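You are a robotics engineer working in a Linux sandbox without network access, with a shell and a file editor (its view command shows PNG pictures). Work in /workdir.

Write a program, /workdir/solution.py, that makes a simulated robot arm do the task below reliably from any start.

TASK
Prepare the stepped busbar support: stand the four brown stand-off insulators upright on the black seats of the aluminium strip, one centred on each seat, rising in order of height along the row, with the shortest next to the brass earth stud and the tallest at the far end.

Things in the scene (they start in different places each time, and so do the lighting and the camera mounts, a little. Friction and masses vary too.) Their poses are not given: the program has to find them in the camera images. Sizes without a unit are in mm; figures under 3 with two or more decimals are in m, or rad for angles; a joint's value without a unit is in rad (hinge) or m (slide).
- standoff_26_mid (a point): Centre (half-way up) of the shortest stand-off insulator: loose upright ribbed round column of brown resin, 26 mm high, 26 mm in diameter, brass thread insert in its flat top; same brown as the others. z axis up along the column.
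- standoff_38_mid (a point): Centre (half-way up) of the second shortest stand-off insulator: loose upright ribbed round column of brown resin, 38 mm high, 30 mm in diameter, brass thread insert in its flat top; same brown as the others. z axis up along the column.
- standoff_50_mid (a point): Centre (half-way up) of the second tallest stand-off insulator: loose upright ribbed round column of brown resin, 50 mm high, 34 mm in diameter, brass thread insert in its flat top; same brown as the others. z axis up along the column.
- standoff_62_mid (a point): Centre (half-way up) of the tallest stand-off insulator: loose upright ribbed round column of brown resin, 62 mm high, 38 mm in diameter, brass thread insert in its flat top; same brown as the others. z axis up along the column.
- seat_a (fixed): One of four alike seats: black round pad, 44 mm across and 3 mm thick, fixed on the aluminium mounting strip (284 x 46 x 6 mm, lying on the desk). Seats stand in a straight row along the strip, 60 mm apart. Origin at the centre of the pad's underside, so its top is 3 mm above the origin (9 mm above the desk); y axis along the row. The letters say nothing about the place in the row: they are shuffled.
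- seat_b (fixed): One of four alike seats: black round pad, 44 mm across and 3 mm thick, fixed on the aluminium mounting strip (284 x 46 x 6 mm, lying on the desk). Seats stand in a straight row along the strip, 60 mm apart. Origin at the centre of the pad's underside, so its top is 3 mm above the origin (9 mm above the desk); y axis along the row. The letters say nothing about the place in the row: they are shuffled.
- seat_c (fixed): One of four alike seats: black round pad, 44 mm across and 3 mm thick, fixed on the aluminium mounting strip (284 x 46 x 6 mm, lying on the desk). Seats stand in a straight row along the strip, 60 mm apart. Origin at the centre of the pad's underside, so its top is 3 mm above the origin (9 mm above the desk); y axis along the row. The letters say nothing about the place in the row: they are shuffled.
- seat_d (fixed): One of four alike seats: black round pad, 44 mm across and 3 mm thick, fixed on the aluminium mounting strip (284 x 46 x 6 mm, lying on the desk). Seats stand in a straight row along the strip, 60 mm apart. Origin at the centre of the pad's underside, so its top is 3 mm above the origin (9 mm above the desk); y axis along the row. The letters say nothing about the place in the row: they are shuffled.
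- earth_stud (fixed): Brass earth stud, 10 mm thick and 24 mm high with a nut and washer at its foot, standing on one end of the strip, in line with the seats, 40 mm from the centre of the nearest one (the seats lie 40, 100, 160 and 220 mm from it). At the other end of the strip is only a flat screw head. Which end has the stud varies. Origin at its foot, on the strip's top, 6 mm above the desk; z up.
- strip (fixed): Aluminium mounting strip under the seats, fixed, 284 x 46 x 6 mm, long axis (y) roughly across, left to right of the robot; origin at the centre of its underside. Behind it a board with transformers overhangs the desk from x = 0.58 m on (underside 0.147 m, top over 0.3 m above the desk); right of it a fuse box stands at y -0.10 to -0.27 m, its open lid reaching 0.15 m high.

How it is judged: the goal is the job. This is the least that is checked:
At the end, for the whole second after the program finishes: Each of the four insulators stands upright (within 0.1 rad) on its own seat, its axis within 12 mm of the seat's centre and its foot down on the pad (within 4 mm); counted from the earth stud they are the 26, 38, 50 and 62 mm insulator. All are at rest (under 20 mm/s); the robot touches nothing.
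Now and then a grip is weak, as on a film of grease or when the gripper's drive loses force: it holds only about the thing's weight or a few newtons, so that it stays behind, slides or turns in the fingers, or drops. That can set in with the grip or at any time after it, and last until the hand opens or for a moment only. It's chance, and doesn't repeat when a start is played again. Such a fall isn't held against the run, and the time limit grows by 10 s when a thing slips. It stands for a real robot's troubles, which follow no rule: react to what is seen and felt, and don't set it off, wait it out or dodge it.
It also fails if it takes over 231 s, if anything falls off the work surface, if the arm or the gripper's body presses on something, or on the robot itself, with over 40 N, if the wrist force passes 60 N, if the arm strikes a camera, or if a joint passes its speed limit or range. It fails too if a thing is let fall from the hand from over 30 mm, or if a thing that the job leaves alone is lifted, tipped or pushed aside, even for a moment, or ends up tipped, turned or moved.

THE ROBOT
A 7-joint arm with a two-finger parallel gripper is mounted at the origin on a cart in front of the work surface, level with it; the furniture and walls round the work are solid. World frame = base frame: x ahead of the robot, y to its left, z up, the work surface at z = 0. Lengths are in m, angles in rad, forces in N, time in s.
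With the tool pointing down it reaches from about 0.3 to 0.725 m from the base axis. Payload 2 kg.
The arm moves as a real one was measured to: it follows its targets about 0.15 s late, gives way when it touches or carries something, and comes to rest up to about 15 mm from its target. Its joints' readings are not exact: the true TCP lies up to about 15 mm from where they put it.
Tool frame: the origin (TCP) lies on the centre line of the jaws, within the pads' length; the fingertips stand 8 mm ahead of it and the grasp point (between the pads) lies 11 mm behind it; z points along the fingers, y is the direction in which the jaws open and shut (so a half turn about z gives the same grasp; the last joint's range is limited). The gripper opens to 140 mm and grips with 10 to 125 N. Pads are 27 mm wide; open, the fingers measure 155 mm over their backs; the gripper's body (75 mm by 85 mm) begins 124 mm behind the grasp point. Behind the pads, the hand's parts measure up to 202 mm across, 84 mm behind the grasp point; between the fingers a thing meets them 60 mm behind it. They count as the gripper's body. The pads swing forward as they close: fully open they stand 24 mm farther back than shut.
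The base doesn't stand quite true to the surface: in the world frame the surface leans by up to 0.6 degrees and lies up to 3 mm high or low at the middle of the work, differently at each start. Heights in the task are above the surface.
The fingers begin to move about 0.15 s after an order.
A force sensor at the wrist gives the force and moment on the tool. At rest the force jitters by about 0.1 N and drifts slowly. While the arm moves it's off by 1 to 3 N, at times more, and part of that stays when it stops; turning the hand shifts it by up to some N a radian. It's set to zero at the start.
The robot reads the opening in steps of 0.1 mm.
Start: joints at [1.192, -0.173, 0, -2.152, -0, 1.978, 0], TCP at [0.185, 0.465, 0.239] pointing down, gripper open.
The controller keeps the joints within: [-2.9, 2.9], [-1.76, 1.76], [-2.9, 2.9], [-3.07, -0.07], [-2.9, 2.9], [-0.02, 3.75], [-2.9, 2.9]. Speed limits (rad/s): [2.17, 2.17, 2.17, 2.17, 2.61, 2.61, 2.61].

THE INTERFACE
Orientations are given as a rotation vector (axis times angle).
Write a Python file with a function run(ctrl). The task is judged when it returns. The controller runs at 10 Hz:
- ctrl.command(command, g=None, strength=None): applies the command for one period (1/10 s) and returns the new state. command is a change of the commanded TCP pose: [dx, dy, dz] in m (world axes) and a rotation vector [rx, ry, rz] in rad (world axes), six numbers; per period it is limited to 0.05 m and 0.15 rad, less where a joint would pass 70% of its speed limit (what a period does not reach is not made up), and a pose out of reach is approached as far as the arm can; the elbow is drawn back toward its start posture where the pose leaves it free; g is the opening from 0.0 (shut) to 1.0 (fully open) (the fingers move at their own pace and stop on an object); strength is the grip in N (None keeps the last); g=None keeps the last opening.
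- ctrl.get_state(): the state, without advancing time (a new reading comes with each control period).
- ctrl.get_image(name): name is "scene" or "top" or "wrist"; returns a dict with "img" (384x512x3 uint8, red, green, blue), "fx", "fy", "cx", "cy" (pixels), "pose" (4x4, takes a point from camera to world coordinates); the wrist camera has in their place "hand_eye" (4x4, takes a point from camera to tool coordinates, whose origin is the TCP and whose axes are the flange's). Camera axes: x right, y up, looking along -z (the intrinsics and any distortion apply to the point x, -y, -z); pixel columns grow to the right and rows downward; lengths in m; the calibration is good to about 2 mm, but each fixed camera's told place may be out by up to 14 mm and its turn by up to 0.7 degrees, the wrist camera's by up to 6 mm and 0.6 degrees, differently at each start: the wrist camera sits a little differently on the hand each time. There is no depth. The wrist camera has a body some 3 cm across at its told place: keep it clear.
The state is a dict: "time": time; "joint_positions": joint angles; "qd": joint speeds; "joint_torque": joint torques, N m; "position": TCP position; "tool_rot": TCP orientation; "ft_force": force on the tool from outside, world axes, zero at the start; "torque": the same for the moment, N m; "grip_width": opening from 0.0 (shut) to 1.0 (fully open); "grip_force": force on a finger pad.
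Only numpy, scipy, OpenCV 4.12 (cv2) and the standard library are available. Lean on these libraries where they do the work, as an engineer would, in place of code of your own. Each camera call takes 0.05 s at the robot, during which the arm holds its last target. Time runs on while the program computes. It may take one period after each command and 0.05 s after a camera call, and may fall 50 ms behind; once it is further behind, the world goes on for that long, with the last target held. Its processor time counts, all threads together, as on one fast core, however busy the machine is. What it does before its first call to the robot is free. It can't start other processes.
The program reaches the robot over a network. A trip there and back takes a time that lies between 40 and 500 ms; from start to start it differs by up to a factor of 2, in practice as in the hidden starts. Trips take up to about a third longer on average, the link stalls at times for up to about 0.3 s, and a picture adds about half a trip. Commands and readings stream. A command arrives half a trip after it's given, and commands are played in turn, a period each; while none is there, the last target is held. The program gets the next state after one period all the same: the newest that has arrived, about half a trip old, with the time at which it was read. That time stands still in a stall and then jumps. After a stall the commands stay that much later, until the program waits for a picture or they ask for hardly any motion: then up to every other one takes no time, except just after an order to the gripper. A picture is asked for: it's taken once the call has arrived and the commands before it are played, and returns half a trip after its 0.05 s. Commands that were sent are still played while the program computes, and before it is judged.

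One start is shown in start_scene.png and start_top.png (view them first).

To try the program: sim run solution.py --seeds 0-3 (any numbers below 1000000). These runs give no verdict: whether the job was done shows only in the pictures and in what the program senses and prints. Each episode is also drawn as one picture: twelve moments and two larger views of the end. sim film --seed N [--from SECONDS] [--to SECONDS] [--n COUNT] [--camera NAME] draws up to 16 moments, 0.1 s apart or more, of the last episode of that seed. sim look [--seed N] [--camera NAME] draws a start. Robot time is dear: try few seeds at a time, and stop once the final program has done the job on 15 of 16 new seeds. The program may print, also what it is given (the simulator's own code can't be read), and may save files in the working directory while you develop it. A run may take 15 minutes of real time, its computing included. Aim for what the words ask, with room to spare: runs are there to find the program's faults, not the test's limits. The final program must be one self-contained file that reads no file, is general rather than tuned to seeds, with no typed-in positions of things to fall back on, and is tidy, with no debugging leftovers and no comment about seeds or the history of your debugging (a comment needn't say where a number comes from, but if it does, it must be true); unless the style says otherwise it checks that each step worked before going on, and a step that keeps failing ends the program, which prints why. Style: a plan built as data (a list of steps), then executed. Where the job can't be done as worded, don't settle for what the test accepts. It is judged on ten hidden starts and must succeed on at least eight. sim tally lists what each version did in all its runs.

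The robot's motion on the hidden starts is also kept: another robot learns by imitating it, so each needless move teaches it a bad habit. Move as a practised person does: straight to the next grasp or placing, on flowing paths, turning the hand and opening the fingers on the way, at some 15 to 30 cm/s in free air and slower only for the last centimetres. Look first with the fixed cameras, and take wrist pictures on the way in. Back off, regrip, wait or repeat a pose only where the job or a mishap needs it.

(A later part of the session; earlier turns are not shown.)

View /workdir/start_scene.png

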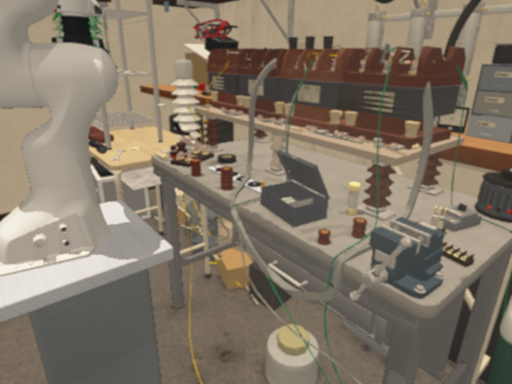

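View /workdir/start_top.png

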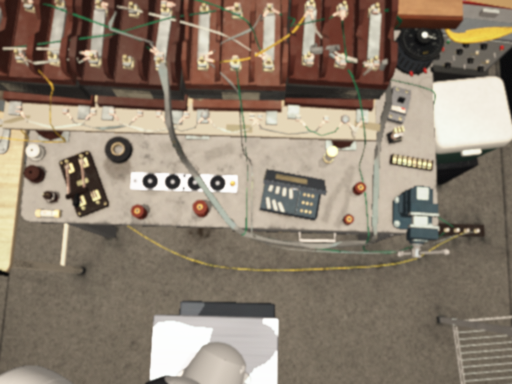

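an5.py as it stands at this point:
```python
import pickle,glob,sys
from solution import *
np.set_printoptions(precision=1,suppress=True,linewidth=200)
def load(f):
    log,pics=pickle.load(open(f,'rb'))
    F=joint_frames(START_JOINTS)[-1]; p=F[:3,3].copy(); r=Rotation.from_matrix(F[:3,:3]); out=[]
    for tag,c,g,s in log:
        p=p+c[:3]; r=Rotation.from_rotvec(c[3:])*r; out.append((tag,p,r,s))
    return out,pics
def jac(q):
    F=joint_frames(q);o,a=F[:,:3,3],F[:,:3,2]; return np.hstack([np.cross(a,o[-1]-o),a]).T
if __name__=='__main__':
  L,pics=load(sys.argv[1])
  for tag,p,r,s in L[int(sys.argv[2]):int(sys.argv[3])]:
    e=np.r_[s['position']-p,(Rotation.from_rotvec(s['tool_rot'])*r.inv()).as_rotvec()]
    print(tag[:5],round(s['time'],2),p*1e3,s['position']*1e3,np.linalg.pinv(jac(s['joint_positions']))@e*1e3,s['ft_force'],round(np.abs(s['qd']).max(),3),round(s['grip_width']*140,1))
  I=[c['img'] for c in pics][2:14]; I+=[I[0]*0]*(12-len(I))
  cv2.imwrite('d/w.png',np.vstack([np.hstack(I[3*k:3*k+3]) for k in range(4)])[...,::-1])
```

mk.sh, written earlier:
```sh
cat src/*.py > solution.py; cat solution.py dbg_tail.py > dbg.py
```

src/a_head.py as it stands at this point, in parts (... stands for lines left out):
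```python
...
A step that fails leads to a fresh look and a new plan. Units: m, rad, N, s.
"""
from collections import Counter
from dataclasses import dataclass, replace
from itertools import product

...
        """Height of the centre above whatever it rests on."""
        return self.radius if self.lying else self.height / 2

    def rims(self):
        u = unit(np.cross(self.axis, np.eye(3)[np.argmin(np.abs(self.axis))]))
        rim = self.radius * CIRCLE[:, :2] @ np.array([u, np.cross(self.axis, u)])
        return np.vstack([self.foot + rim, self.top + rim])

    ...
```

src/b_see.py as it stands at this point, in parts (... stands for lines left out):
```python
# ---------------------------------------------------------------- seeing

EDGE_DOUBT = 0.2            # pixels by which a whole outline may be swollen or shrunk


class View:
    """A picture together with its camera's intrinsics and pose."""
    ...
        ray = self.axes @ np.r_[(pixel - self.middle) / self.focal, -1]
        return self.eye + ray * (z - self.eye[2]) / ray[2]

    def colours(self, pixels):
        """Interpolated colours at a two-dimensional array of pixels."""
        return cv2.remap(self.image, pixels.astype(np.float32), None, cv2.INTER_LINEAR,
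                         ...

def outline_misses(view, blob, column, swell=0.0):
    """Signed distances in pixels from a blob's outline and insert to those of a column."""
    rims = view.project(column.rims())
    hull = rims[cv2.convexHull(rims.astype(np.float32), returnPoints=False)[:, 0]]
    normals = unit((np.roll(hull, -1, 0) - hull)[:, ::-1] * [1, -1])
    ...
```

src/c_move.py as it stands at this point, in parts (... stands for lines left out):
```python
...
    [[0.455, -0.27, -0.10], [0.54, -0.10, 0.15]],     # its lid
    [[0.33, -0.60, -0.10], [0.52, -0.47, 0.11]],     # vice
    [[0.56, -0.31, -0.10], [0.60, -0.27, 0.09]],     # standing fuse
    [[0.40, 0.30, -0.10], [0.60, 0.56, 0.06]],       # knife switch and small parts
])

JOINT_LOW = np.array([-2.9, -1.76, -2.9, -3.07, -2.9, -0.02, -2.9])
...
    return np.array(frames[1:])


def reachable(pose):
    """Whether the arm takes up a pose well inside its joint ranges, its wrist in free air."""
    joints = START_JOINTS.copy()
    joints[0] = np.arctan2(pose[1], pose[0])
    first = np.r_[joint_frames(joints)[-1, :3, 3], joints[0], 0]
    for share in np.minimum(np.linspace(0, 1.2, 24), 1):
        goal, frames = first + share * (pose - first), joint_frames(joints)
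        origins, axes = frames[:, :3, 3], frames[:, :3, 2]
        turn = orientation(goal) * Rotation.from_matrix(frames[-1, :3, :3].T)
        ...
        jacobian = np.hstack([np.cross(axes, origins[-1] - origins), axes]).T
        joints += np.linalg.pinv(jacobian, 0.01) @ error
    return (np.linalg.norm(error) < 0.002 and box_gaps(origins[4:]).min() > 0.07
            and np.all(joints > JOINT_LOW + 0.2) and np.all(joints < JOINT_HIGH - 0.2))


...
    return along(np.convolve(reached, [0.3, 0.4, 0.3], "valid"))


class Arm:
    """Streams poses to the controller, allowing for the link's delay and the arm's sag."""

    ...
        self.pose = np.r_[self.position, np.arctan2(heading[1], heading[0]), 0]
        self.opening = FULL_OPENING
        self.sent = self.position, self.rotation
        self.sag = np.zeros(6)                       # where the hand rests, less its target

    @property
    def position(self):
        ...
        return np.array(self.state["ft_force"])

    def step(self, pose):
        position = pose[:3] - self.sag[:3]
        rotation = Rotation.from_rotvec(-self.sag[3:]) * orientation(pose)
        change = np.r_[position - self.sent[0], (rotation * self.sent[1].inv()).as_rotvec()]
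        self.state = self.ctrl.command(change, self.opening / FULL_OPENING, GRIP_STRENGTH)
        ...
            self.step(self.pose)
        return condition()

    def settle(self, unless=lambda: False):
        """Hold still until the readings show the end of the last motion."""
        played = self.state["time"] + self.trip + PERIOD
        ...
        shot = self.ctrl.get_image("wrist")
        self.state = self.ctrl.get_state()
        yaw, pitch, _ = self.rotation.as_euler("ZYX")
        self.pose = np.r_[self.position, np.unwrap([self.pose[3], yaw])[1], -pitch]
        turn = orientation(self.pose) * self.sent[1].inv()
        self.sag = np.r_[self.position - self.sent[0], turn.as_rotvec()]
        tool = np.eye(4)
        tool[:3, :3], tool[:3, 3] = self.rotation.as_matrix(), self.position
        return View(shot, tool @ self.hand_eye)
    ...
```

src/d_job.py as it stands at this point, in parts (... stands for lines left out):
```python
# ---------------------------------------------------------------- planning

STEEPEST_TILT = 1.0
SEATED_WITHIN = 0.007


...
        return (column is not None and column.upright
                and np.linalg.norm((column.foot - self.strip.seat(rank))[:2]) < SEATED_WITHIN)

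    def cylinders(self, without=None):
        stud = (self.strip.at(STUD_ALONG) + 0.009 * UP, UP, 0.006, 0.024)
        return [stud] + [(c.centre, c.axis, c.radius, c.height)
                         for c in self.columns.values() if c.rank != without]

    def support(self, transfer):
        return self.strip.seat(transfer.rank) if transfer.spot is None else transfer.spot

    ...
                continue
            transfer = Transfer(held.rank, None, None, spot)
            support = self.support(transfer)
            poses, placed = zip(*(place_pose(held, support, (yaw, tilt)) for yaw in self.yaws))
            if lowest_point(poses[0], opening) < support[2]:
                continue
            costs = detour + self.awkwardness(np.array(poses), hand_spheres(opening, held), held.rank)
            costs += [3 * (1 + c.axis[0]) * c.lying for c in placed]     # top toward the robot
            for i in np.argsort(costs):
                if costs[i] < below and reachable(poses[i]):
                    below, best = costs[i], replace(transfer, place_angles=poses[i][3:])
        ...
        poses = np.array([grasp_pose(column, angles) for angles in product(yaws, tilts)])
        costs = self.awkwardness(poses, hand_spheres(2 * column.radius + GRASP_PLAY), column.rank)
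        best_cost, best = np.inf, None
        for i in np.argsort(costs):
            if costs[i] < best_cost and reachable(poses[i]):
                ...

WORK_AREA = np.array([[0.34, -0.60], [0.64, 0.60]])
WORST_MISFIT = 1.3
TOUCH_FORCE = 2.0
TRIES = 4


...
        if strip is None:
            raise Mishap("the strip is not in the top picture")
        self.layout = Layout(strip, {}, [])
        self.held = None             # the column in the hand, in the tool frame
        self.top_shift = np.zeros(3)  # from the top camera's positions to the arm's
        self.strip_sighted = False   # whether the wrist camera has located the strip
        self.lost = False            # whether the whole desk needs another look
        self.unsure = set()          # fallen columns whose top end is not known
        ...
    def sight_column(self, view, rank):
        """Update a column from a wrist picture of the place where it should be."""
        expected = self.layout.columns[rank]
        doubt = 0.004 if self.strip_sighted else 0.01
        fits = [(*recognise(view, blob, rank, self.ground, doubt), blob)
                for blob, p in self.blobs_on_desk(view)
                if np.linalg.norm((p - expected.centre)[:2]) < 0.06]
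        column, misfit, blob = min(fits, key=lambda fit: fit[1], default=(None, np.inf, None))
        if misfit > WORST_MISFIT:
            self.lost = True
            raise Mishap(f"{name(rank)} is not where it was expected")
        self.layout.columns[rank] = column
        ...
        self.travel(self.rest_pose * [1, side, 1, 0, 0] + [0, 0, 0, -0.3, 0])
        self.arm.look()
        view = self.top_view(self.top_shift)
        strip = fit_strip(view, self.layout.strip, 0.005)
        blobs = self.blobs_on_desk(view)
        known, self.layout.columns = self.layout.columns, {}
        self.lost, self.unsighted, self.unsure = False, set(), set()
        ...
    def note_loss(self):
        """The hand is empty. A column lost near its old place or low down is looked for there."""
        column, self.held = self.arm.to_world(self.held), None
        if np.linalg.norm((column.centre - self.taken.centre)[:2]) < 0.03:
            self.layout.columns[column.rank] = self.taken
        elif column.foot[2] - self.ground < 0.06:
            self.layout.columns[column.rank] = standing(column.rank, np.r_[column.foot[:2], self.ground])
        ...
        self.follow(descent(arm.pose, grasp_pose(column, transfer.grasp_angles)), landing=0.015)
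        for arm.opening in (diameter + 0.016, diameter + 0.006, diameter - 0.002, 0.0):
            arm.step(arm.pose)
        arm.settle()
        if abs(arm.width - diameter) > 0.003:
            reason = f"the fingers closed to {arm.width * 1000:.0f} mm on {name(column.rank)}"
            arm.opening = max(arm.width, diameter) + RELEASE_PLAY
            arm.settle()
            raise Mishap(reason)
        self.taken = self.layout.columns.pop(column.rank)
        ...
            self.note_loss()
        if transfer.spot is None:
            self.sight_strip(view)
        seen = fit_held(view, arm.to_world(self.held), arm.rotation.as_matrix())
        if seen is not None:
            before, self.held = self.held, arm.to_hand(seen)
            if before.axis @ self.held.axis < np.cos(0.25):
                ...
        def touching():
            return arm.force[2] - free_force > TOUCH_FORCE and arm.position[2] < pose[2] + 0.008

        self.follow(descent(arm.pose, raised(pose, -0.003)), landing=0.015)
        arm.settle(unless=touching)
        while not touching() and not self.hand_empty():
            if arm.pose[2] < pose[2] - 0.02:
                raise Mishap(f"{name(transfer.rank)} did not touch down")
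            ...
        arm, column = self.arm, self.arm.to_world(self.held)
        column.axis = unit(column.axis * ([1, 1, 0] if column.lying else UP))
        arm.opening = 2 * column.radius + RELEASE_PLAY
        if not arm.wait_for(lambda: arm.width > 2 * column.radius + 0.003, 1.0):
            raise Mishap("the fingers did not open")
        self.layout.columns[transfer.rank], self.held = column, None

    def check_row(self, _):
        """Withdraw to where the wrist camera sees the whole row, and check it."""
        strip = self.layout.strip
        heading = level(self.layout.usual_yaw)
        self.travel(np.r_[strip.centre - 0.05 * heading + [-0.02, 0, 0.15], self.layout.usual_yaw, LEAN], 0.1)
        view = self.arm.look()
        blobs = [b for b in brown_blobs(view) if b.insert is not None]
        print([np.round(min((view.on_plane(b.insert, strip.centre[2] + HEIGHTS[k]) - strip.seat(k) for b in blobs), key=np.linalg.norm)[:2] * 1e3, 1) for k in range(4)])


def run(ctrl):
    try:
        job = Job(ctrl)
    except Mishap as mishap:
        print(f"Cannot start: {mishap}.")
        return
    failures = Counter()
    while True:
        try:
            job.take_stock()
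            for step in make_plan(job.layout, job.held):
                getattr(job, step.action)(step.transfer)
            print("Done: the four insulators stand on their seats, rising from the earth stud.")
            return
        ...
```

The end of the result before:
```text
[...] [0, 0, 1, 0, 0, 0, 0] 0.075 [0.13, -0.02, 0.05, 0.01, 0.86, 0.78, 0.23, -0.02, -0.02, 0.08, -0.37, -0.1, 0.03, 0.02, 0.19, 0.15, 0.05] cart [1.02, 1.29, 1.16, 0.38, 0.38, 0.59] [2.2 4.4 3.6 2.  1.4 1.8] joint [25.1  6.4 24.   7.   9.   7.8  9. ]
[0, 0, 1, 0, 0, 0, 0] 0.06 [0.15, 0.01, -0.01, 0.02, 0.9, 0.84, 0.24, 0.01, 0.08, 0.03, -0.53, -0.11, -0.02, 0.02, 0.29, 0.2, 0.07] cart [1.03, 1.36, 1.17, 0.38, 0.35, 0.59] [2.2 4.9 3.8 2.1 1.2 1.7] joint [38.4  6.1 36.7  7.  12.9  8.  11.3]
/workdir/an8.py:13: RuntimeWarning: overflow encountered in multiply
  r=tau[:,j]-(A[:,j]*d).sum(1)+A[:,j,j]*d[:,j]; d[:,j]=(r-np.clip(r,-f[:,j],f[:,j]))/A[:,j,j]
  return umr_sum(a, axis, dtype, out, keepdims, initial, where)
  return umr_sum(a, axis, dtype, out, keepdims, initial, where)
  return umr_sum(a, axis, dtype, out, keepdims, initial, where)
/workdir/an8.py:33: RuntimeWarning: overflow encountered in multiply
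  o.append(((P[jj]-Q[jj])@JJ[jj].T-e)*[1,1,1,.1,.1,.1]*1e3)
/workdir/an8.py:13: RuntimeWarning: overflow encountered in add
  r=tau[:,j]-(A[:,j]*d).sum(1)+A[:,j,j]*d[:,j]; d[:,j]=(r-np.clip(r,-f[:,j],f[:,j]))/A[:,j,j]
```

```bash
cd /workdir; cat > ed.py <<'E'
def edit(f,*pairs):
    s=open(f).read()
    for p in pairs:
        if len(p)==2:
            assert s.count(p[0])==1,(s.count(p[0]),p[0]); s=s.replace(*p)
        else:
            i=s.index(p[0]); j=s.index(p[1],i) if p[1] else len(s); s=s[:i]+p[2]+s[j:]
    open(f,'w').write(s)
E
python3 - <<'E'
from ed import edit
edit('src/a_head.py',("def rims(self):","def rims(self, inset=0.0):"),("rim = self.radius * CIRCLE","rim = (self.radius - inset) * CIRCLE"))
edit('src/b_see.py',("view.project(column.rims())","view.project(column.rims(RIB_INSET))"),
("swollen or shrunk\n","swollen or shrunk\nRIB_INSET = 0.00028         # a ribbed column's outline lies this far inside its full radius\n"),
("    def colours(self",'''    def without(self, others, column):
        """This view with other columns blacked out, so that they do not merge with this one."""
        hidden = np.zeros(self.image.shape[:2], np.uint8)
        shapes = [(other.rims(-0.003), 1) for other in others
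                  if np.linalg.norm(other.centre - column.centre) < 0.12]
        for points, value in shapes + [(column.top + column.radius * CIRCLE, 0)]:
            cv2.fillConvexPoly(hidden, cv2.convexHull(self.project(points).astype(np.int32)), value)
        view = copy(self)
        view.image = self.image * (hidden == 0)[..., None]
        return view

    def colours(self'''))
edit('src/a_head.py',("from dataclasses","from copy import copy\nfrom dataclasses"))
edit('src/c_move.py',
("    [[0.40, 0.30, -0.10], [0.60, 0.56, 0.06]],       # knife switch and small parts\n",
 "    [[0.41, 0.31, -0.10], [0.60, 0.56, 0.02]],       # base of the knife switch\n    [[0.40, 0.34, -0.10], [0.60, 0.56, 0.10]],       # its handle, and small parts\n"),
("def reachable(pose):",'''def jacobian_and_error(joints, position, rotation):
    """The arm's Jacobian, and the motion that takes the tool from there to a pose."""
    frames = joint_frames(joints)
    origins, axes = frames[:, :3, 3], frames[:, :3, 2]
    turn = rotation * Rotation.from_matrix(frames[-1, :3, :3].T)
    return (np.hstack([np.cross(axes, origins[-1] - origins), axes]).T,
            np.r_[position - origins[-1], turn.as_rotvec()])


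def reachable(pose):'''),
("        goal, frames = first","            and np.all(joints >",'''        goal = first + share * (pose - first)
        jacobian, error = jacobian_and_error(joints, goal[:3], orientation(goal))
        joints += np.linalg.pinv(jacobian, 0.01) @ error
    wrist = joint_frames(joints)[5, :3, 3]
    return (np.linalg.norm(error) < 0.002 and box_gaps(wrist).min() > 0.07
'''),
("class Arm:",'''class Slack:
    """Model of how friction leaves each joint short of its target, and the hand with them."""

    DEAD_BAND = np.array([3, 3, 3, 5, 22, 22, 21]) * 1e-3
    ELBOW_PULL = 0.07 * np.array([0, 0, 1, 0, 1, 0, 0])      # per period

    def __init__(self):
        self.target, self.joints = START_JOINTS.copy(), START_JOINTS.copy()
        self.sag = np.zeros(6)

    def target_for(self, position, rotation):
        """The pose to command for the next period so that the hand ends up at this one."""
        resting = self.joints
        for pull in (self.ELBOW_PULL, 0, 0):
            command = position - self.sag[:3], Rotation.from_rotvec(-self.sag[3:]) * rotation
            jacobian, error = jacobian_and_error(self.target, *command)
            drift = pull * (START_JOINTS - self.target)
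            self.target += drift + np.linalg.pinv(jacobian, 0.01) @ (error - jacobian @ drift)
            self.joints = np.clip(resting, self.target - self.DEAD_BAND, self.target + self.DEAD_BAND)
            self.sag += 0.5 * (jacobian @ (self.joints - self.target) - self.sag)
        return command


class Arm:'''),
("        self.sag = np.zeros(6)                       # where the hand rests, less its target\n",
 "        self.slack = Slack()\n        self.offset = np.zeros(5)                    # sag that the model does not explain\n"),
("        position = pose[:3] - self.sag[:3]\n","        change = ",'''        aim = pose - self.offset
        position, rotation = self.slack.target_for(aim[:3], orientation(aim))
'''),
("    def settle(self","    def look",""),
("        self.pose = np.r_[self.position, np.unwrap","        tool = np.eye",'''        actual = np.r_[self.position, np.unwrap([self.pose[3], yaw])[1], -pitch]
        self.offset += actual - self.pose
        self.pose = actual
'''),
)
edit('src/d_job.py',
("SEATED_WITHIN = 0.007","SEATED_WITHIN = 0.008"),
("            poses, placed = zip(","            for i in np.argsort(costs):",'''            pose, placed = place_pose(held, support, (0, tilt))
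            if lowest_point(pose, opening) < support[2]:
                continue
            turns = Rotation.from_rotvec(np.outer(self.yaws, UP))
            poses = np.c_[support + turns.apply(pose[:3] - support), self.yaws, np.full(len(turns), tilt)]
            costs = detour + self.awkwardness(poses, hand_spheres(opening, held), held.rank)
            if placed.lying:                         # easiest to stand up with its top to the robot
                costs += 3 * (1 + turns.apply(placed.axis)[:, 0])
'''),
("TOUCH_FORCE = 2.0\n","TOUCH_FORCE = 2.5\nPAD_GIVE = 0.0026           # the opening reads this much less than a gripped diameter\nTIME_LIMIT = 210.0\n"),
("        doubt = 0.004 if self.strip_sighted else 0.01\n","        doubt = 0.004 if self.strip_sighted else 0.01\n        view = view.without(self.layout.others(rank), expected)\n"),
("        if misfit > WORST_MISFIT:\n            self.lost",'''        if blob is not None and rank in self.unsighted and misfit > WORST_MISFIT / 2:
            for other in self.unsighted - {rank}:
                if recognise(view, blob, other, self.ground, doubt)[1] < misfit / 2:
                    self.layout.columns[rank] = standing(rank, self.layout.columns[other].foot)
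                    self.layout.columns[other] = standing(other, expected.foot)
                    raise Mishap(f"{name(other)} was taken for {name(rank)}")
        if misfit > WORST_MISFIT:
            self.lost'''),
("    def cylinders(self","    def support",'''    def others(self, rank):
        return [column for column in self.columns.values() if column.rank != rank]

    def cylinders(self, without=None):
        stud = (self.strip.at(STUD_ALONG) + 0.009 * UP, UP, 0.006, 0.024)
        return [stud] + [(c.centre, c.axis, c.radius, c.height) for c in self.others(without)]

'''),
("        strip = fit_strip(view, self.layout.strip, 0.005)\n",""),
("        arm.settle()\n        if abs(","        self.taken",'''        arm.wait_for(lambda: arm.width < diameter, 0.6)
        arm.step(arm.pose)
        if abs(arm.width + PAD_GIVE - diameter) > 0.0035:
            arm.opening = diameter + GRASP_PLAY
            arm.wait_for(lambda: arm.width > arm.opening - 0.002, 0.6)
            raise Mishap(f"the fingers did not close on {name(column.rank)}")
'''),
("        seen = fit_held(view, arm.to_world(self.held), arm.rotation.as_matrix())\n",'''        expected = arm.to_world(self.held)
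        view = view.without(self.layout.others(transfer.rank), expected)
        seen = fit_held(view, expected, arm.rotation.as_matrix())
'''),
("        self.follow(descent(arm.pose, raised(pose, -0.003)), landing=0.015)\n        arm.settle(unless=touching)\n","        self.follow(descent(arm.pose, raised(pose, -0.002)), landing=0.015)\n"),
("-0.0008))","-0.001))"),
("        if not arm.wait_for(lambda: arm.width > 2","        arm.step(raised(arm.pose, arm.position[2] - arm.pose[2]))        # stop pressing down\n        if not arm.wait_for(lambda: arm.width > 2"),
("        self.held = None             # the column in the hand, in the tool frame\n","        self.held = None             # the column in the hand, in the tool frame\n        self.taken = None            # that column where it was grasped\n"),
("    def check_row","def run(",'''    def check_row(self, _):
        """Withdraw to where the wrist camera sees the row: each seat must have an insert over it."""
        layout = self.layout
        self.travel(np.r_[layout.strip.centre + [-0.02, -0.06, 0.13], layout.usual_yaw, LEAN])
        view = self.arm.look()
        self.sight_strip(view)
        for rank in range(len(HEIGHTS)):
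            wanted = standing(rank, layout.strip.seat(rank))
            tops = [view.on_plane(blob.insert, wanted.top[2])
                    for blob in brown_blobs(view.without(layout.others(rank), wanted))
                    if blob.insert is not None]
            top = min(tops, key=lambda p: np.linalg.norm(p - wanted.top), default=None)
            if top is None or np.linalg.norm(top - wanted.top) > SEAT_RADIUS:
                self.lost = True
                raise Mishap(f"{name(rank)} does not stand on its seat")
            layout.columns[rank] = standing(rank, top - wanted.height * UP)
            if not layout.seated(rank):
                raise Mishap(f"{name(rank)} stands off the centre of its seat")


'''),
("            for step in make_plan(job.layout, job.held):\n",'''            plan = make_plan(job.layout, job.held)
            left = [rank for rank in range(len(HEIGHTS)) if not job.layout.seated(rank)]
            if left and len(plan) == 1:
                print(f"Giving up: {name(left[0])} is out of sight or out of reach.")
                return
            for step in plan:
'''),
(">= TRIES:",'>= TRIES or job.arm.state["time"] > TIME_LIMIT:'))
edit('dbg_tail.py',("            if m and","            if n=='check_row': print('row',*[(c.foot-j.layout.strip.seat(k))[:2]*1e3 for k,c in sorted(j.layout.columns.items())])\n            if m and"))
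E
sh mk.sh; sim run dbg.py --seeds 0-3
```

```text
seed 0: ran (46.82 s, 0.45 s of it while the program computed)
  peaks (forces smoothed over 0.04 s; joint_speed as a share of its limit): {'wrist_N': 7.44, 'joint_speed': 0.31}
  printed:
      5.9 approach r3 foot [431.4  18.1   4.2] ax [0. 0. 1.] ground 8.9 ang [-61.1  11.5] [-61.1  11.5] spot False
      7.9 grasp err [-1.   0.9  1.5] F [ 0.2 -0.8  1.7] w 35.6
     10.2 carry held [-0.1 -0.   6.6]->[-2.7 -0.   6.5] turn 0.4 dstrip [-2.5  4.  -1. ]
     11.4 set_down err [-5.6 -3.1  3.3] F [-1.4 -2.2  3. ] w 35.6 foot-seat [-5.9 -3.3 -2.6] ax [1.  0.4]
     14.1 approach r1 foot [414.2 198.3   6.2] ax [0. 0. 1.] ground 8.0 ang [-61.1  11.5] [-61.1  11.5] spot False
     16.0 grasp err [-0.3 -2.1  2.7] F [-0.2 -0.8  1.2] w 27.5
     18.1 carry held [-2.  -0.   1.3]->[-5.7 -0.   2.4] turn -0.2 dstrip [ 0.2 -0.4 -1.1]
     19.4 set_down err [-3.2 -0.9  3.3] F [-3.5 -1.3  8.5] w 27.5 foot-seat [-3.4 -0.9 -2.7] ax [1.2 0.1]
     23.4 approach r0 foot [ 408.7 -358.3    4.7] ax [0. 0. 1.] ground 6.9 ang [-61.1  11.5] [-61.1  11.5] spot False
     25.3 grasp err [0.2 2.5 2.4] F [-0.2 -1.1 -0.4] w 22.6
     28.9 carry held [0.6 0.  7.7]->[0.  0.  8.6] turn -0.0 dstrip [ 0.3 -1.4 -0.3]
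     30.7 set_down err [-1.  -0.3 10.4] F [-0.2 -1.3  2.7] w 22.6 foot-seat [-1.  -0.4 -1.6] ax [0.4 0.6]
     34.9 approach r2 foot [ 488.1 -405.7    2.7] ax [0. 0. 1.] ground 6.6 ang [-61.1  11.5] [-61.1  11.5] spot False
     36.9 grasp err [-0.8 -0.2  3.9] F [ 0.4 -1.4  1.3] w 31.6
     40.9 carry held [-0.4 -0.   2.9]->[-1.8  0.   4.1] turn -0.7 dstrip [-0.1  0.1  0.6]
     42.5 set_down err [-1.2 -0.8  8.4] F [-0.4 -1.4  2.6] w 31.3 foot-seat [-1.3 -0.9 -1.6] ax [0.6 0.5]
    row [-0.2 -1.1] [-3.3  1.5] [-1.4 -0.8] [-5.7 -1.3]
    Done: the four insulators stand on their seats, rising from the earth stud.
    d/r_17020941.pkl
seed 1: ran (50.53 s, 0.47 s of it while the program computed)
  peaks (forces smoothed over 0.04 s; joint_speed as a share of its limit): {'wrist_N': 7.34, 'joint_speed': 0.34}
  printed:
      5.7 approach r3 foot [423.3 157.    2. ] ax [0. 0. 1.] ground 6.5 ang [-49.8  11.5] [-49.8  11.5] spot False
      7.8 grasp err [-1.1  0.9  1.8] F [-1.1  0.6  2.2] w 35.6
     10.0 carry held [ 0. -0.  7.]->[-2.1  0.   7.6] turn -1.1 dstrip [-2.2  1.8  0. ]
     12.0 set_down err [-4.  -2.6  8.5] F [-1.2  0.2  1.2] w 35.6 foot-seat [-4.3 -2.7 -5.5] ax [0.6 0.5]
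     15.1 approach r1 foot [431.2  50.6   0.9] ax [0. 0. 1.] ground 6.6 ang [-49.8  11.5] [-49.8  11.5] spot False
     17.2 grasp err [-3.1  1.4  2.9] F [-1.2  0.8  0.2] w 27.3
     19.4 carry held [ 2.6 -0.   2.4]->[-0.4  0.   3. ] turn -0.9 dstrip [ 1.5 -3.  -4. ]
     21.3 set_down err [-3.6 -2.4  9.1] F [-1.4  0.9  2.8] w 27.5 foot-seat [-3.7 -2.5 -2.9] ax [0.5 0.4]
     25.6 approach r2 foot [ 406.2 -358.6   -0.3] ax [0. 0. 1.] ground 2.6 ang [-49.8  11.5] [-49.8  11.5] spot False
     27.7 grasp err [0.3 2.4 2.7] F [-1.3  0.5  0.4] w 31.7
     31.8 carry held [1.3 0.  2. ]->[1.1 0.  1.3] turn -0.8 dstrip [0.3 0.8 0.5]
     33.7 set_down err [-1.  -1.5  8.7] F [-1.5  0.3  3.1] w 31.7 foot-seat [-1.1 -1.7 -4.3] ax [0.5 0.5]
     38.3 approach r0 foot [ 488.9 -383.9    0.9] ax [0. 0. 1.] ground 3.1 ang [-49.8  11.5] [-49.8  11.5] spot False
     40.3 grasp err [-1.3  1.9  4.1] F [-1.1  0.8 -0.1] w 22.7
     44.1 carry held [0.4 0.  9.4]->[0.4 0.  9.9] turn 0.1 dstrip [-0.5 -0.6  0.3]
     46.0 set_down err [-0.8 -0.5  8.4] F [-1.7  0.1  3.3] w 22.7 foot-seat [-0.9 -0.6 -4.6] ax [0.5 0.6]
    row [-0.6  0.1] [-3.4 -1.6] [-0.2 -0. ] [-5.3  0.1]
    Done: the four insulators stand on their seats, rising from the earth stud.
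    d/r_17025872.pkl
seed 2: ran (47.37 s, 0.33 s of it while the program computed)
  peaks (forces smoothed over 0.04 s; joint_speed as a share of its limit): {'wrist_N': 12.91, 'joint_speed': 0.31}
  printed:
      5.8 approach r0 foot [433.9  57.3   4.5] ax [0. 0. 1.] ground 7.0 ang [-59.9  11.5] [-59.9  11.5] spot False
      7.7 grasp err [-1.5 -0.9  1.2] F [-0.2 -0.1 -0.4] w 22.6
      9.9 carry held [-1.3 -0.   6. ]->[-3.7  0.   5.4] turn 3.2 dstrip [-0.1 -0.4 -6.6]
     11.0 set_down err [-7.  -3.   9.6] F [1.5 0.5 4.9] w 22.6 foot-seat [-7.2 -3.1  5.6] ax [0.9 0.6]
     13.8 approach r2 foot [417.4 200.3   0.5] ax [0. 0. 1.] ground 0.4 ang [-59.9  11.5] [-59.9  11.5] spot False
     15.8 grasp err [ 0.  -2.5  3.5] F [-1.2 -0.   3.4] w 31.7
     18.0 carry held [-2.7 -0.   2. ]->[-7.8 -0.   0.4] turn 3.2 dstrip [-0.2  1.2  5.1]
     19.7 set_down err [-2.  -1.3  6.5] F [-1.2 -0.3  2.5] w 31.7 foot-seat [-2.2 -1.3 -4.5] ax [0.9 0.2]
     23.8 approach r1 foot [ 410.5 -348.5    0.6] ax [0. 0. 1.] ground 5.5 ang [-74.2  11.5] [-59.9  11.5] spot False
     25.8 grasp err [-0.4  2.5  2.7] F [-0.9 -0.3  0.8] w 27.3
     29.6 carry held [2.2 0.  2.1]->[1.2 0.  3.2] turn -0.5 dstrip [-0.1 -0.3 -1. ]
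     31.3 set_down err [-0.  -0.9  8.9] F [-1.6 -0.7  4.1] w 27.3 foot-seat [-0.1 -1.  -2.1] ax [0.6 0.6]
     35.7 approach r3 foot [ 492.5 -392.8   -3.2] ax [0. 0. 1.] ground 4.5 ang [-59.9  11.5] [-59.9  11.5] spot False
     37.7 grasp err [-0.3 -0.2  3.4] F [-0.9 -0.1  2. ] w 35.8
     41.3 carry held [-1.7 -0.   8.2]->[-4.4  0.   4.6] turn 0.6 dstrip [ 1.3 -1.2  1.1]
     43.2 set_down err [-1.1 -0.3  8. ] F [-1.4 -0.3  1.8] w 35.8 foot-seat [-1.3 -0.5 -4. ] ax [0.7 0.6]
    row [-2.7 -6. ] [ 1.1 -0.4] [-2.6 -0. ] [-1.5 -0.4]
    Done: the four insulators stand on their seats, rising from the earth stud.
    d/r_17020622.pkl
seed 3: ran (48.68 s, 0.51 s of it while the program computed)
  peaks (forces smoothed over 0.04 s; joint_speed as a share of its limit): {'wrist_N': 12.06, 'joint_speed': 0.31}
  printed:
      5.9 approach r1 foot [432.   15.3  -4.3] ax [0. 0. 1.] ground 3.6 ang [-53.9  11.5] [-53.9  11.5] spot False
      8.0 grasp err [-1.1 -0.2  2.6] F [-0.1 -0.6 -0.6] w 27.5
     10.1 carry held [ 0.2 -0.   1.7]->[-2.1  0.   1. ] turn 1.0 dstrip [-0.7  3.1 -0.9]
     12.0 set_down err [-5.  -1.8  6.6] F [-0.9 -0.1  1.9] w 27.5 foot-seat [-5.2 -1.8 -5.4] ax [0.6 0.4]
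     14.8 approach r3 foot [414.4 210.5  -3.7] ax [0. 0. 1.] ground 2.8 ang [-53.9  11.5] [-53.9  11.5] spot False
     16.9 grasp err [-0.  -0.6  1.2] F [-0.8 -0.8  2.2] w 35.8
     19.2 carry held [-1.7 -0.   6. ]->[-9.6 -0.   0.1] turn 3.1 dstrip [ 0.5 -2.1 -2.5]
     20.6 set_down err [-1.3 -0.6  7.2] F [-0.9 -0.3  2.3] w 35.8 foot-seat [-1.5 -0.5  1.2] ax [1.  0.1]
     24.6 approach r2 foot [ 413.5 -370.4   -4.3] ax [0. 0. 1.] ground 0.2 ang [-53.9  11.5] [-53.9  11.5] spot False
     26.6 grasp err [-0.1  2.5  3.7] F [ 0.  -0.6 -0.4] w 31.6
     30.4 carry held [1.5 0.  3.1]->[1.6 0.  2.8] turn -0.9 dstrip [-0.7  1.1  0.7]
     32.1 set_down err [-0.6 -0.5  8.6] F [-0.6 -0.3  2.1] w 31.6 foot-seat [-0.7 -0.7 -3.4] ax [0.5 0.7]
     36.5 approach r0 foot [ 495.2 -384.2   -0.8] ax [0. 0. 1.] ground 0.9 ang [-53.9  11.5] [-53.9  11.5] spot False
     38.4 grasp err [-1.8  1.4  3.4] F [-0.4 -0.  -0.8] w 22.7
     42.5 carry held [ 0.5 -0.   8.6]->[0.1 0.  8.8] turn 0.6 dstrip [ 1.3  1.5 -0.2]
     44.2 set_down err [-0.1 -1.5  9.6] F [-0.8 -0.1  2.2] w 22.7 foot-seat [-0.2 -1.7 -1.4] ax [0.3 0.6]
    row [ 1.4 -0.9] [-3.8 -0.3] [-1.2  0.1] [-0.3 -4. ]
    Done: the four insulators stand on their seats, rising from the earth stud.
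    d/r_17028045.pkl
seed 0 drawn, picture: /workdir/pics/film_21_0.png
seed 1 drawn, picture: /workdir/pics/film_21_1.png
seed 2 drawn, picture: /workdir/pics/film_21_2.png
seed 3 drawn, picture: /workdir/pics/film_21_3.png
4 run
```

View /workdir/pics/film_21_2.png

```bash
cd /workdir; python3 an5.py d/r_17020622.pkl 60 100; cat > an9.py <<'E'
import pickle,glob,cv2,numpy as np,sys
I=[]
for f in sys.argv[1:]:
    log,pics=pickle.load(open(f,'rb')); I.append(np.hstack([cv2.resize(c['img'][40:330,170:400],None,fx=1.35,fy=1.35) for c in pics if c['tag'] in('carry','check_row')][-5:]))
cv2.imwrite('d/s.png',np.vstack(I)[...,::-1])
E
python3 an9.py d/r_1702*
```

View /workdir/d/s.png

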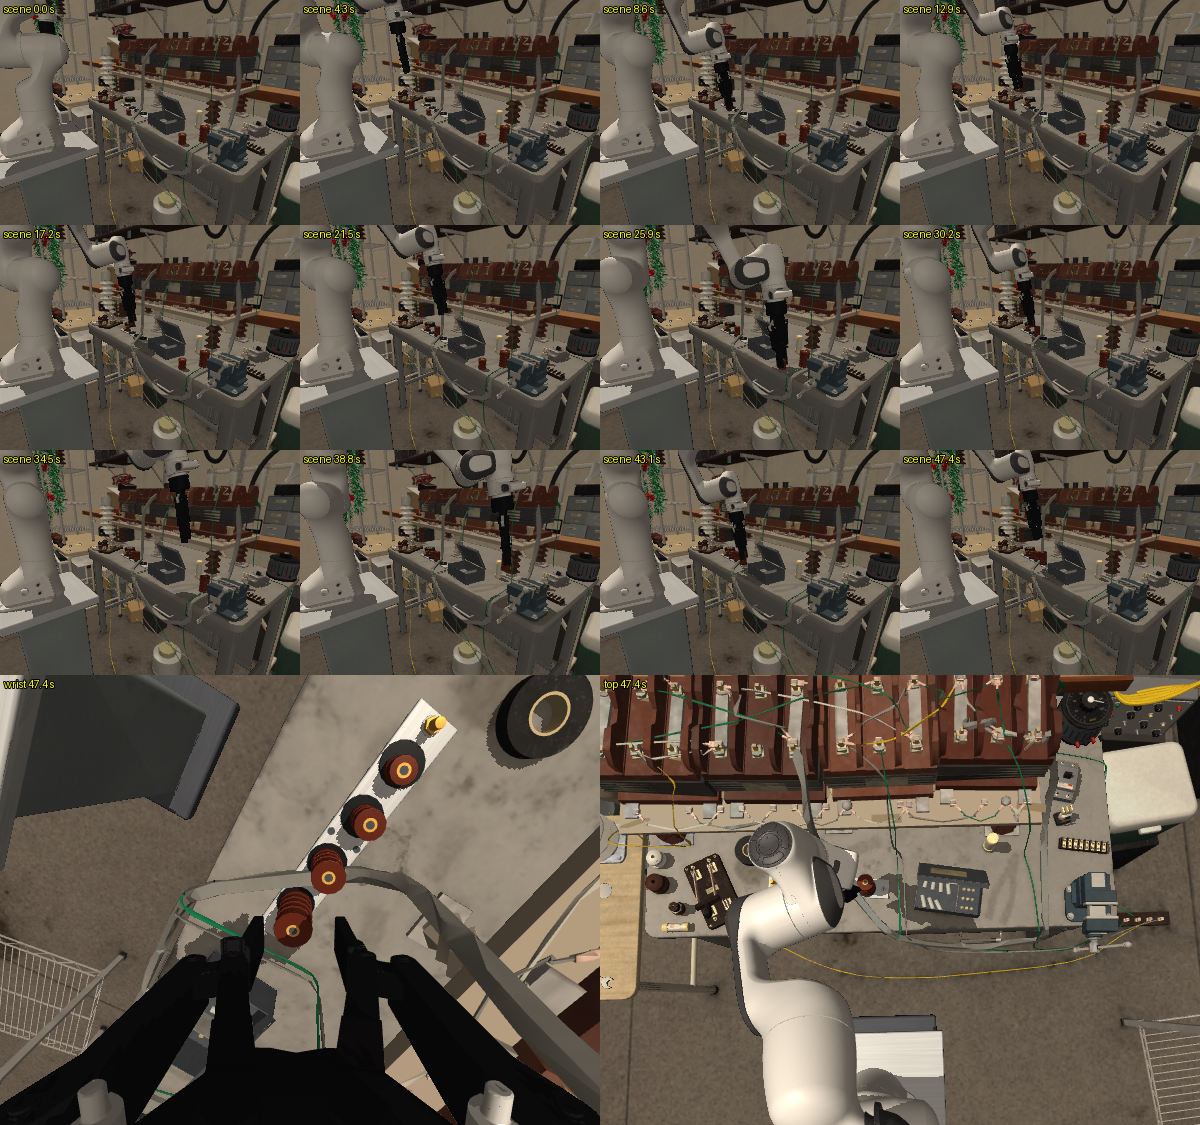

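```text
carry 7.92 [435.3  55.9  28.7] [432.5  55.8  23.6] [-0.4 10.9 -0.1 -2.7 -3.3  7.1  1.4] [-0.5 -0.1 -0.3] 0.006 22.6
carry 8.03 [432.3  57.1  39.3] [432.5  55.6  23.6] [ -8.9  39.4  -3.5 -10.9 -49.   56.6  43.2] [-0.3 -0.2  0. ] 0.002 22.6
carry 8.12 [434.8  62.5  56.4] [432.5  55.6  23.6] [-21.   78.7 -10.9 -24.7 -94.5 108.9  77.5] [-0.1  0.1  0. ] 0.002 22.6
carry 8.22 [440.9  73.6  74.2] [432.5  55.6  23.6] [ -39.4  108.6  -25.1  -53.7 -143.   168.7  100.6] [-0.5 -0.2 -0.1] 0.002 22.6
carry 8.32 [450.6  92.   84.8] [432.6  55.6  23.7] [ -63.5  101.8  -47.7 -104.4 -183.2  222.3   86.5] [-0.5 -0.  -0.3] 0.006 22.6
carry 8.43 [463.8 114.6  88.9] [434.3  56.   24.8] [ -88.6   65.5  -74.3 -164.3 -205.8  258.6   38.6] [ 0.  -0.7 -0.8] 0.054 22.6
carry 8.53 [478.  137.6  88.7] [437.6  57.1  30.8] [-108.     0.7  -97.  -222.3 -188.4  263.4  -20.6] [-0.  -1.  -1.9] 0.309 22.6
carry 8.62 [491.4 156.9  86.8] [443.7  60.9  45.6] [-112.3  -89.8 -111.9 -267.4 -126.   229.8  -97.7] [-0.2 -1.6 -2.4] 0.512 22.6
carry 8.72 [502.8 169.5  83. ] [451.5  70.9  66.4] [ -96.7 -185.1 -115.9 -287.5  -45.7  164.8 -155.5] [ 2.2 -2.  -1.8] 0.576 22.6
carry 8.82 [510.9 175.2  77.4] [459.   88.9  84.8] [ -67.5 -246.6 -100.8 -274.7   17.8   90.9 -175.9] [-0.9 -1.9  1.1] 0.483 22.6
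carry 8.93 [516.6 178.8  73.6] [467.4 113.5  97. ] [ -39.3 -254.7  -68.3 -233.5   49.5   28.1 -148.9] [-1.4  0.2  0.9] 0.528 22.6
carry 9.03 [521.7 183.3  73.4] [476.2 134.8  99.9] [ -24.2 -222.5  -39.7 -188.2   54.9   -7.6 -110.4] [-1.8 -0.8  0.8] 0.603 22.6
carry 9.12 [522.4 184.6  73.4] [486.7 156.1  96. ] [ -14.  -162.   -15.4 -132.9   54.   -15.9  -74.6] [ 0.2 -0.6  0.4] 0.635 22.6
carry 9.22 [521.8 185.   73.1] [496.7 172.1  87.5] [ -8.1 -97.3  -1.  -79.8  45.6 -16.3 -49.4] [ 1.1  1.2 -1.9] 0.59 22.6
carry 9.32 [520.8 185.5  72.7] [504.5 179.3  78.6] [ -4.8 -48.3   3.1 -42.8  28.  -13.6 -30.5] [ 0.1  0.6 -0.5] 0.44 22.6
set_d 10.01 [519.4 185.7  70.6] [515.9 183.7  71.7] [ -2.   -4.3   1.5   0.6   8.7 -15.3 -15.5] [-0.5 -0.1 -0. ] 0.005 22.6
set_d 10.11 [516.9 184.   64.4] [516.  183.7  71.7] [ -4.3 -11.    3.4   9.4  20.4 -25.1 -30. ] [-0.4 -0.  -0.4] 0.001 22.6
set_d 10.22 [515.5 181.3  56.4] [516.  183.7  71.7] [-11.4 -20.    7.1  23.1  55.5 -43.6 -58.9] [-0.4 -0.  -0.1] 0.002 22.6
set_d 10.31 [513.5 179.8  47.2] [516.  183.7  71.7] [-18.4 -30.5  10.1  38.   86.8 -65.4 -88.1] [-0.3 -0.1 -0.2] 0.002 22.6
set_d 10.41 [512.9 179.7  38.3] [516.  183.7  71.7] [ -19.9  -45.3   12.1   45.    98.7  -85.7 -100. ] [-0.4  0.   0. ] 0.016 22.6
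set_d 10.51 [512.8 179.8  31.8] [515.3 183.3  71.1] [ -20.1  -56.7   13.3   47.4  103.7 -100.4 -105.3] [0.1 0.1 0.7] 0.042 22.6
set_d 10.62 [512.7 179.9  27.2] [511.1 181.4  66.2] [ -19.1  -62.4   14.2   41.2  103.  -109.7 -102.2] [0.3 0.  0.2] 0.145 22.6
set_d 10.71 [512.6 179.9  24.8] [507.5 179.1  58.7] [ -15.1  -60.5   14.1   28.8   87.1 -103.6  -87.1] [0.6 0.8 0.3] 0.276 22.6
set_d 10.81 [512.4 180.1  24.3] [504.5 177.9  48.6] [ -9.1 -49.9  13.2  13.5  62.3 -83.9 -62.7] [-0.8  0.1 -0.3] 0.239 22.6
set_d 10.91 [512.2 180.3  23.3] [503.2 177.9  39.3] [ -5.5 -37.3  11.8   4.9  44.4 -65.3 -45.3] [-0.7 -0.4 -0. ] 0.183 22.6
set_d 11.01 [511.9 180.6  22.2] [504.4 177.3  34.1] [ -4.1 -28.2   9.1   3.7  31.2 -54.4 -36.2] [1.5 0.5 4.9] 0.079 22.6
relea 11.11 [507.5 177.8  32.6] [506.1 177.2  34.1] [ 0.  -3.7  1.8  0.5  1.6 -9.1 -9.1] [-1.7  0.1  6. ] 0.055 22.6
relea 11.21 [502.4 175.2  32.2] [506.3 177.1  34.1] [  4.   -2.3  -2.2  -1.8 -16.5  12.   10.4] [-1.8 -0.4  7.6] 0.052 22.6
relea 11.31 [502.5 175.5  32.9] [506.3 177.1  34.1] [  5.6  -1.7  -3.5  -3.9 -21.5  14.9  18.8] [-2.1 -0.2  8.6] 0.043 22.6
relea 11.41 [503.4 176.   33.7] [506.3 177.1  34. ] [  6.2  -1.6  -3.9  -5.8 -23.3  15.1  21.1] [-2.6  0.   9.6] 0.038 22.6
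relea 11.51 [504.4 176.5  34.3] [506.4 177.1  34.1] [  6.6  -1.6  -4.   -7.5 -24.3  14.7  22.2] [-3.   0.3  9.3] 0.019 22.6
relea 11.61 [505.  176.9  34.7] [506.2 176.1  33.7] [  6.   -1.5  -4.8  -9.2 -24.7  14.   22.4] [-0.8  0.4 -0.2] 0.028 39.4
appro 11.71 [504.8 176.8  35.8] [506.  174.4  33.3] [  4.6   0.8  -6.5 -10.4 -24.9  16.7  24. ] [-0.2 -0.3  0.1] 0.025 40.0
appro 11.81 [504.7 176.8  40.3] [506.  174.1  33.2] [  4.2  10.5  -8.3 -11.  -28.   26.5  29.6] [ 0.  -0.5  0.1] 0.022 40.0
appro 11.91 [504.2 177.   50.8] [505.8 174.3  33.1] [  5.1  33.  -11.9 -11.8 -38.7  48.6  42.1] [-0.   0.2  0.3] 0.021 40.0
appro 12.01 [502.2 178.4  68.1] [505.6 174.6  33.1] [  6.4  72.1 -19.3 -10.7 -59.6  84.3  63.7] [-0.2 -0.2  0.4] 0.032 40.0
appro 12.11 [497.  181.5  90.5] [505.6 174.8  33.2] [  7.7 127.5 -31.2  -2.3 -91.3 128.2  93.4] [-0.3  0.  -0.1] 0.029 40.0
appro 12.22 [483.8 182.5 109.3] [506.3 175.3  33.8] [   8.   190.   -43.8   27.1 -122.8  167.9  117.3] [ 0.1 -0.4  0.1] 0.031 40.0
appro 12.31 [466.6 185.8 123.5] [508.3 176.6  35.8] [   2.4  250.3  -55.3   73.3 -141.5  189.5  119.4] [ 0.  -0.3 -0.9] 0.068 40.0
appro 12.42 [445.5 190.3 127.3] [510.7 178.   43.9] [ -13.   284.3  -58.8  133.1 -135.7  172.7   73.9] [-0.4  0.3 -1.2] 0.259 40.0
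```

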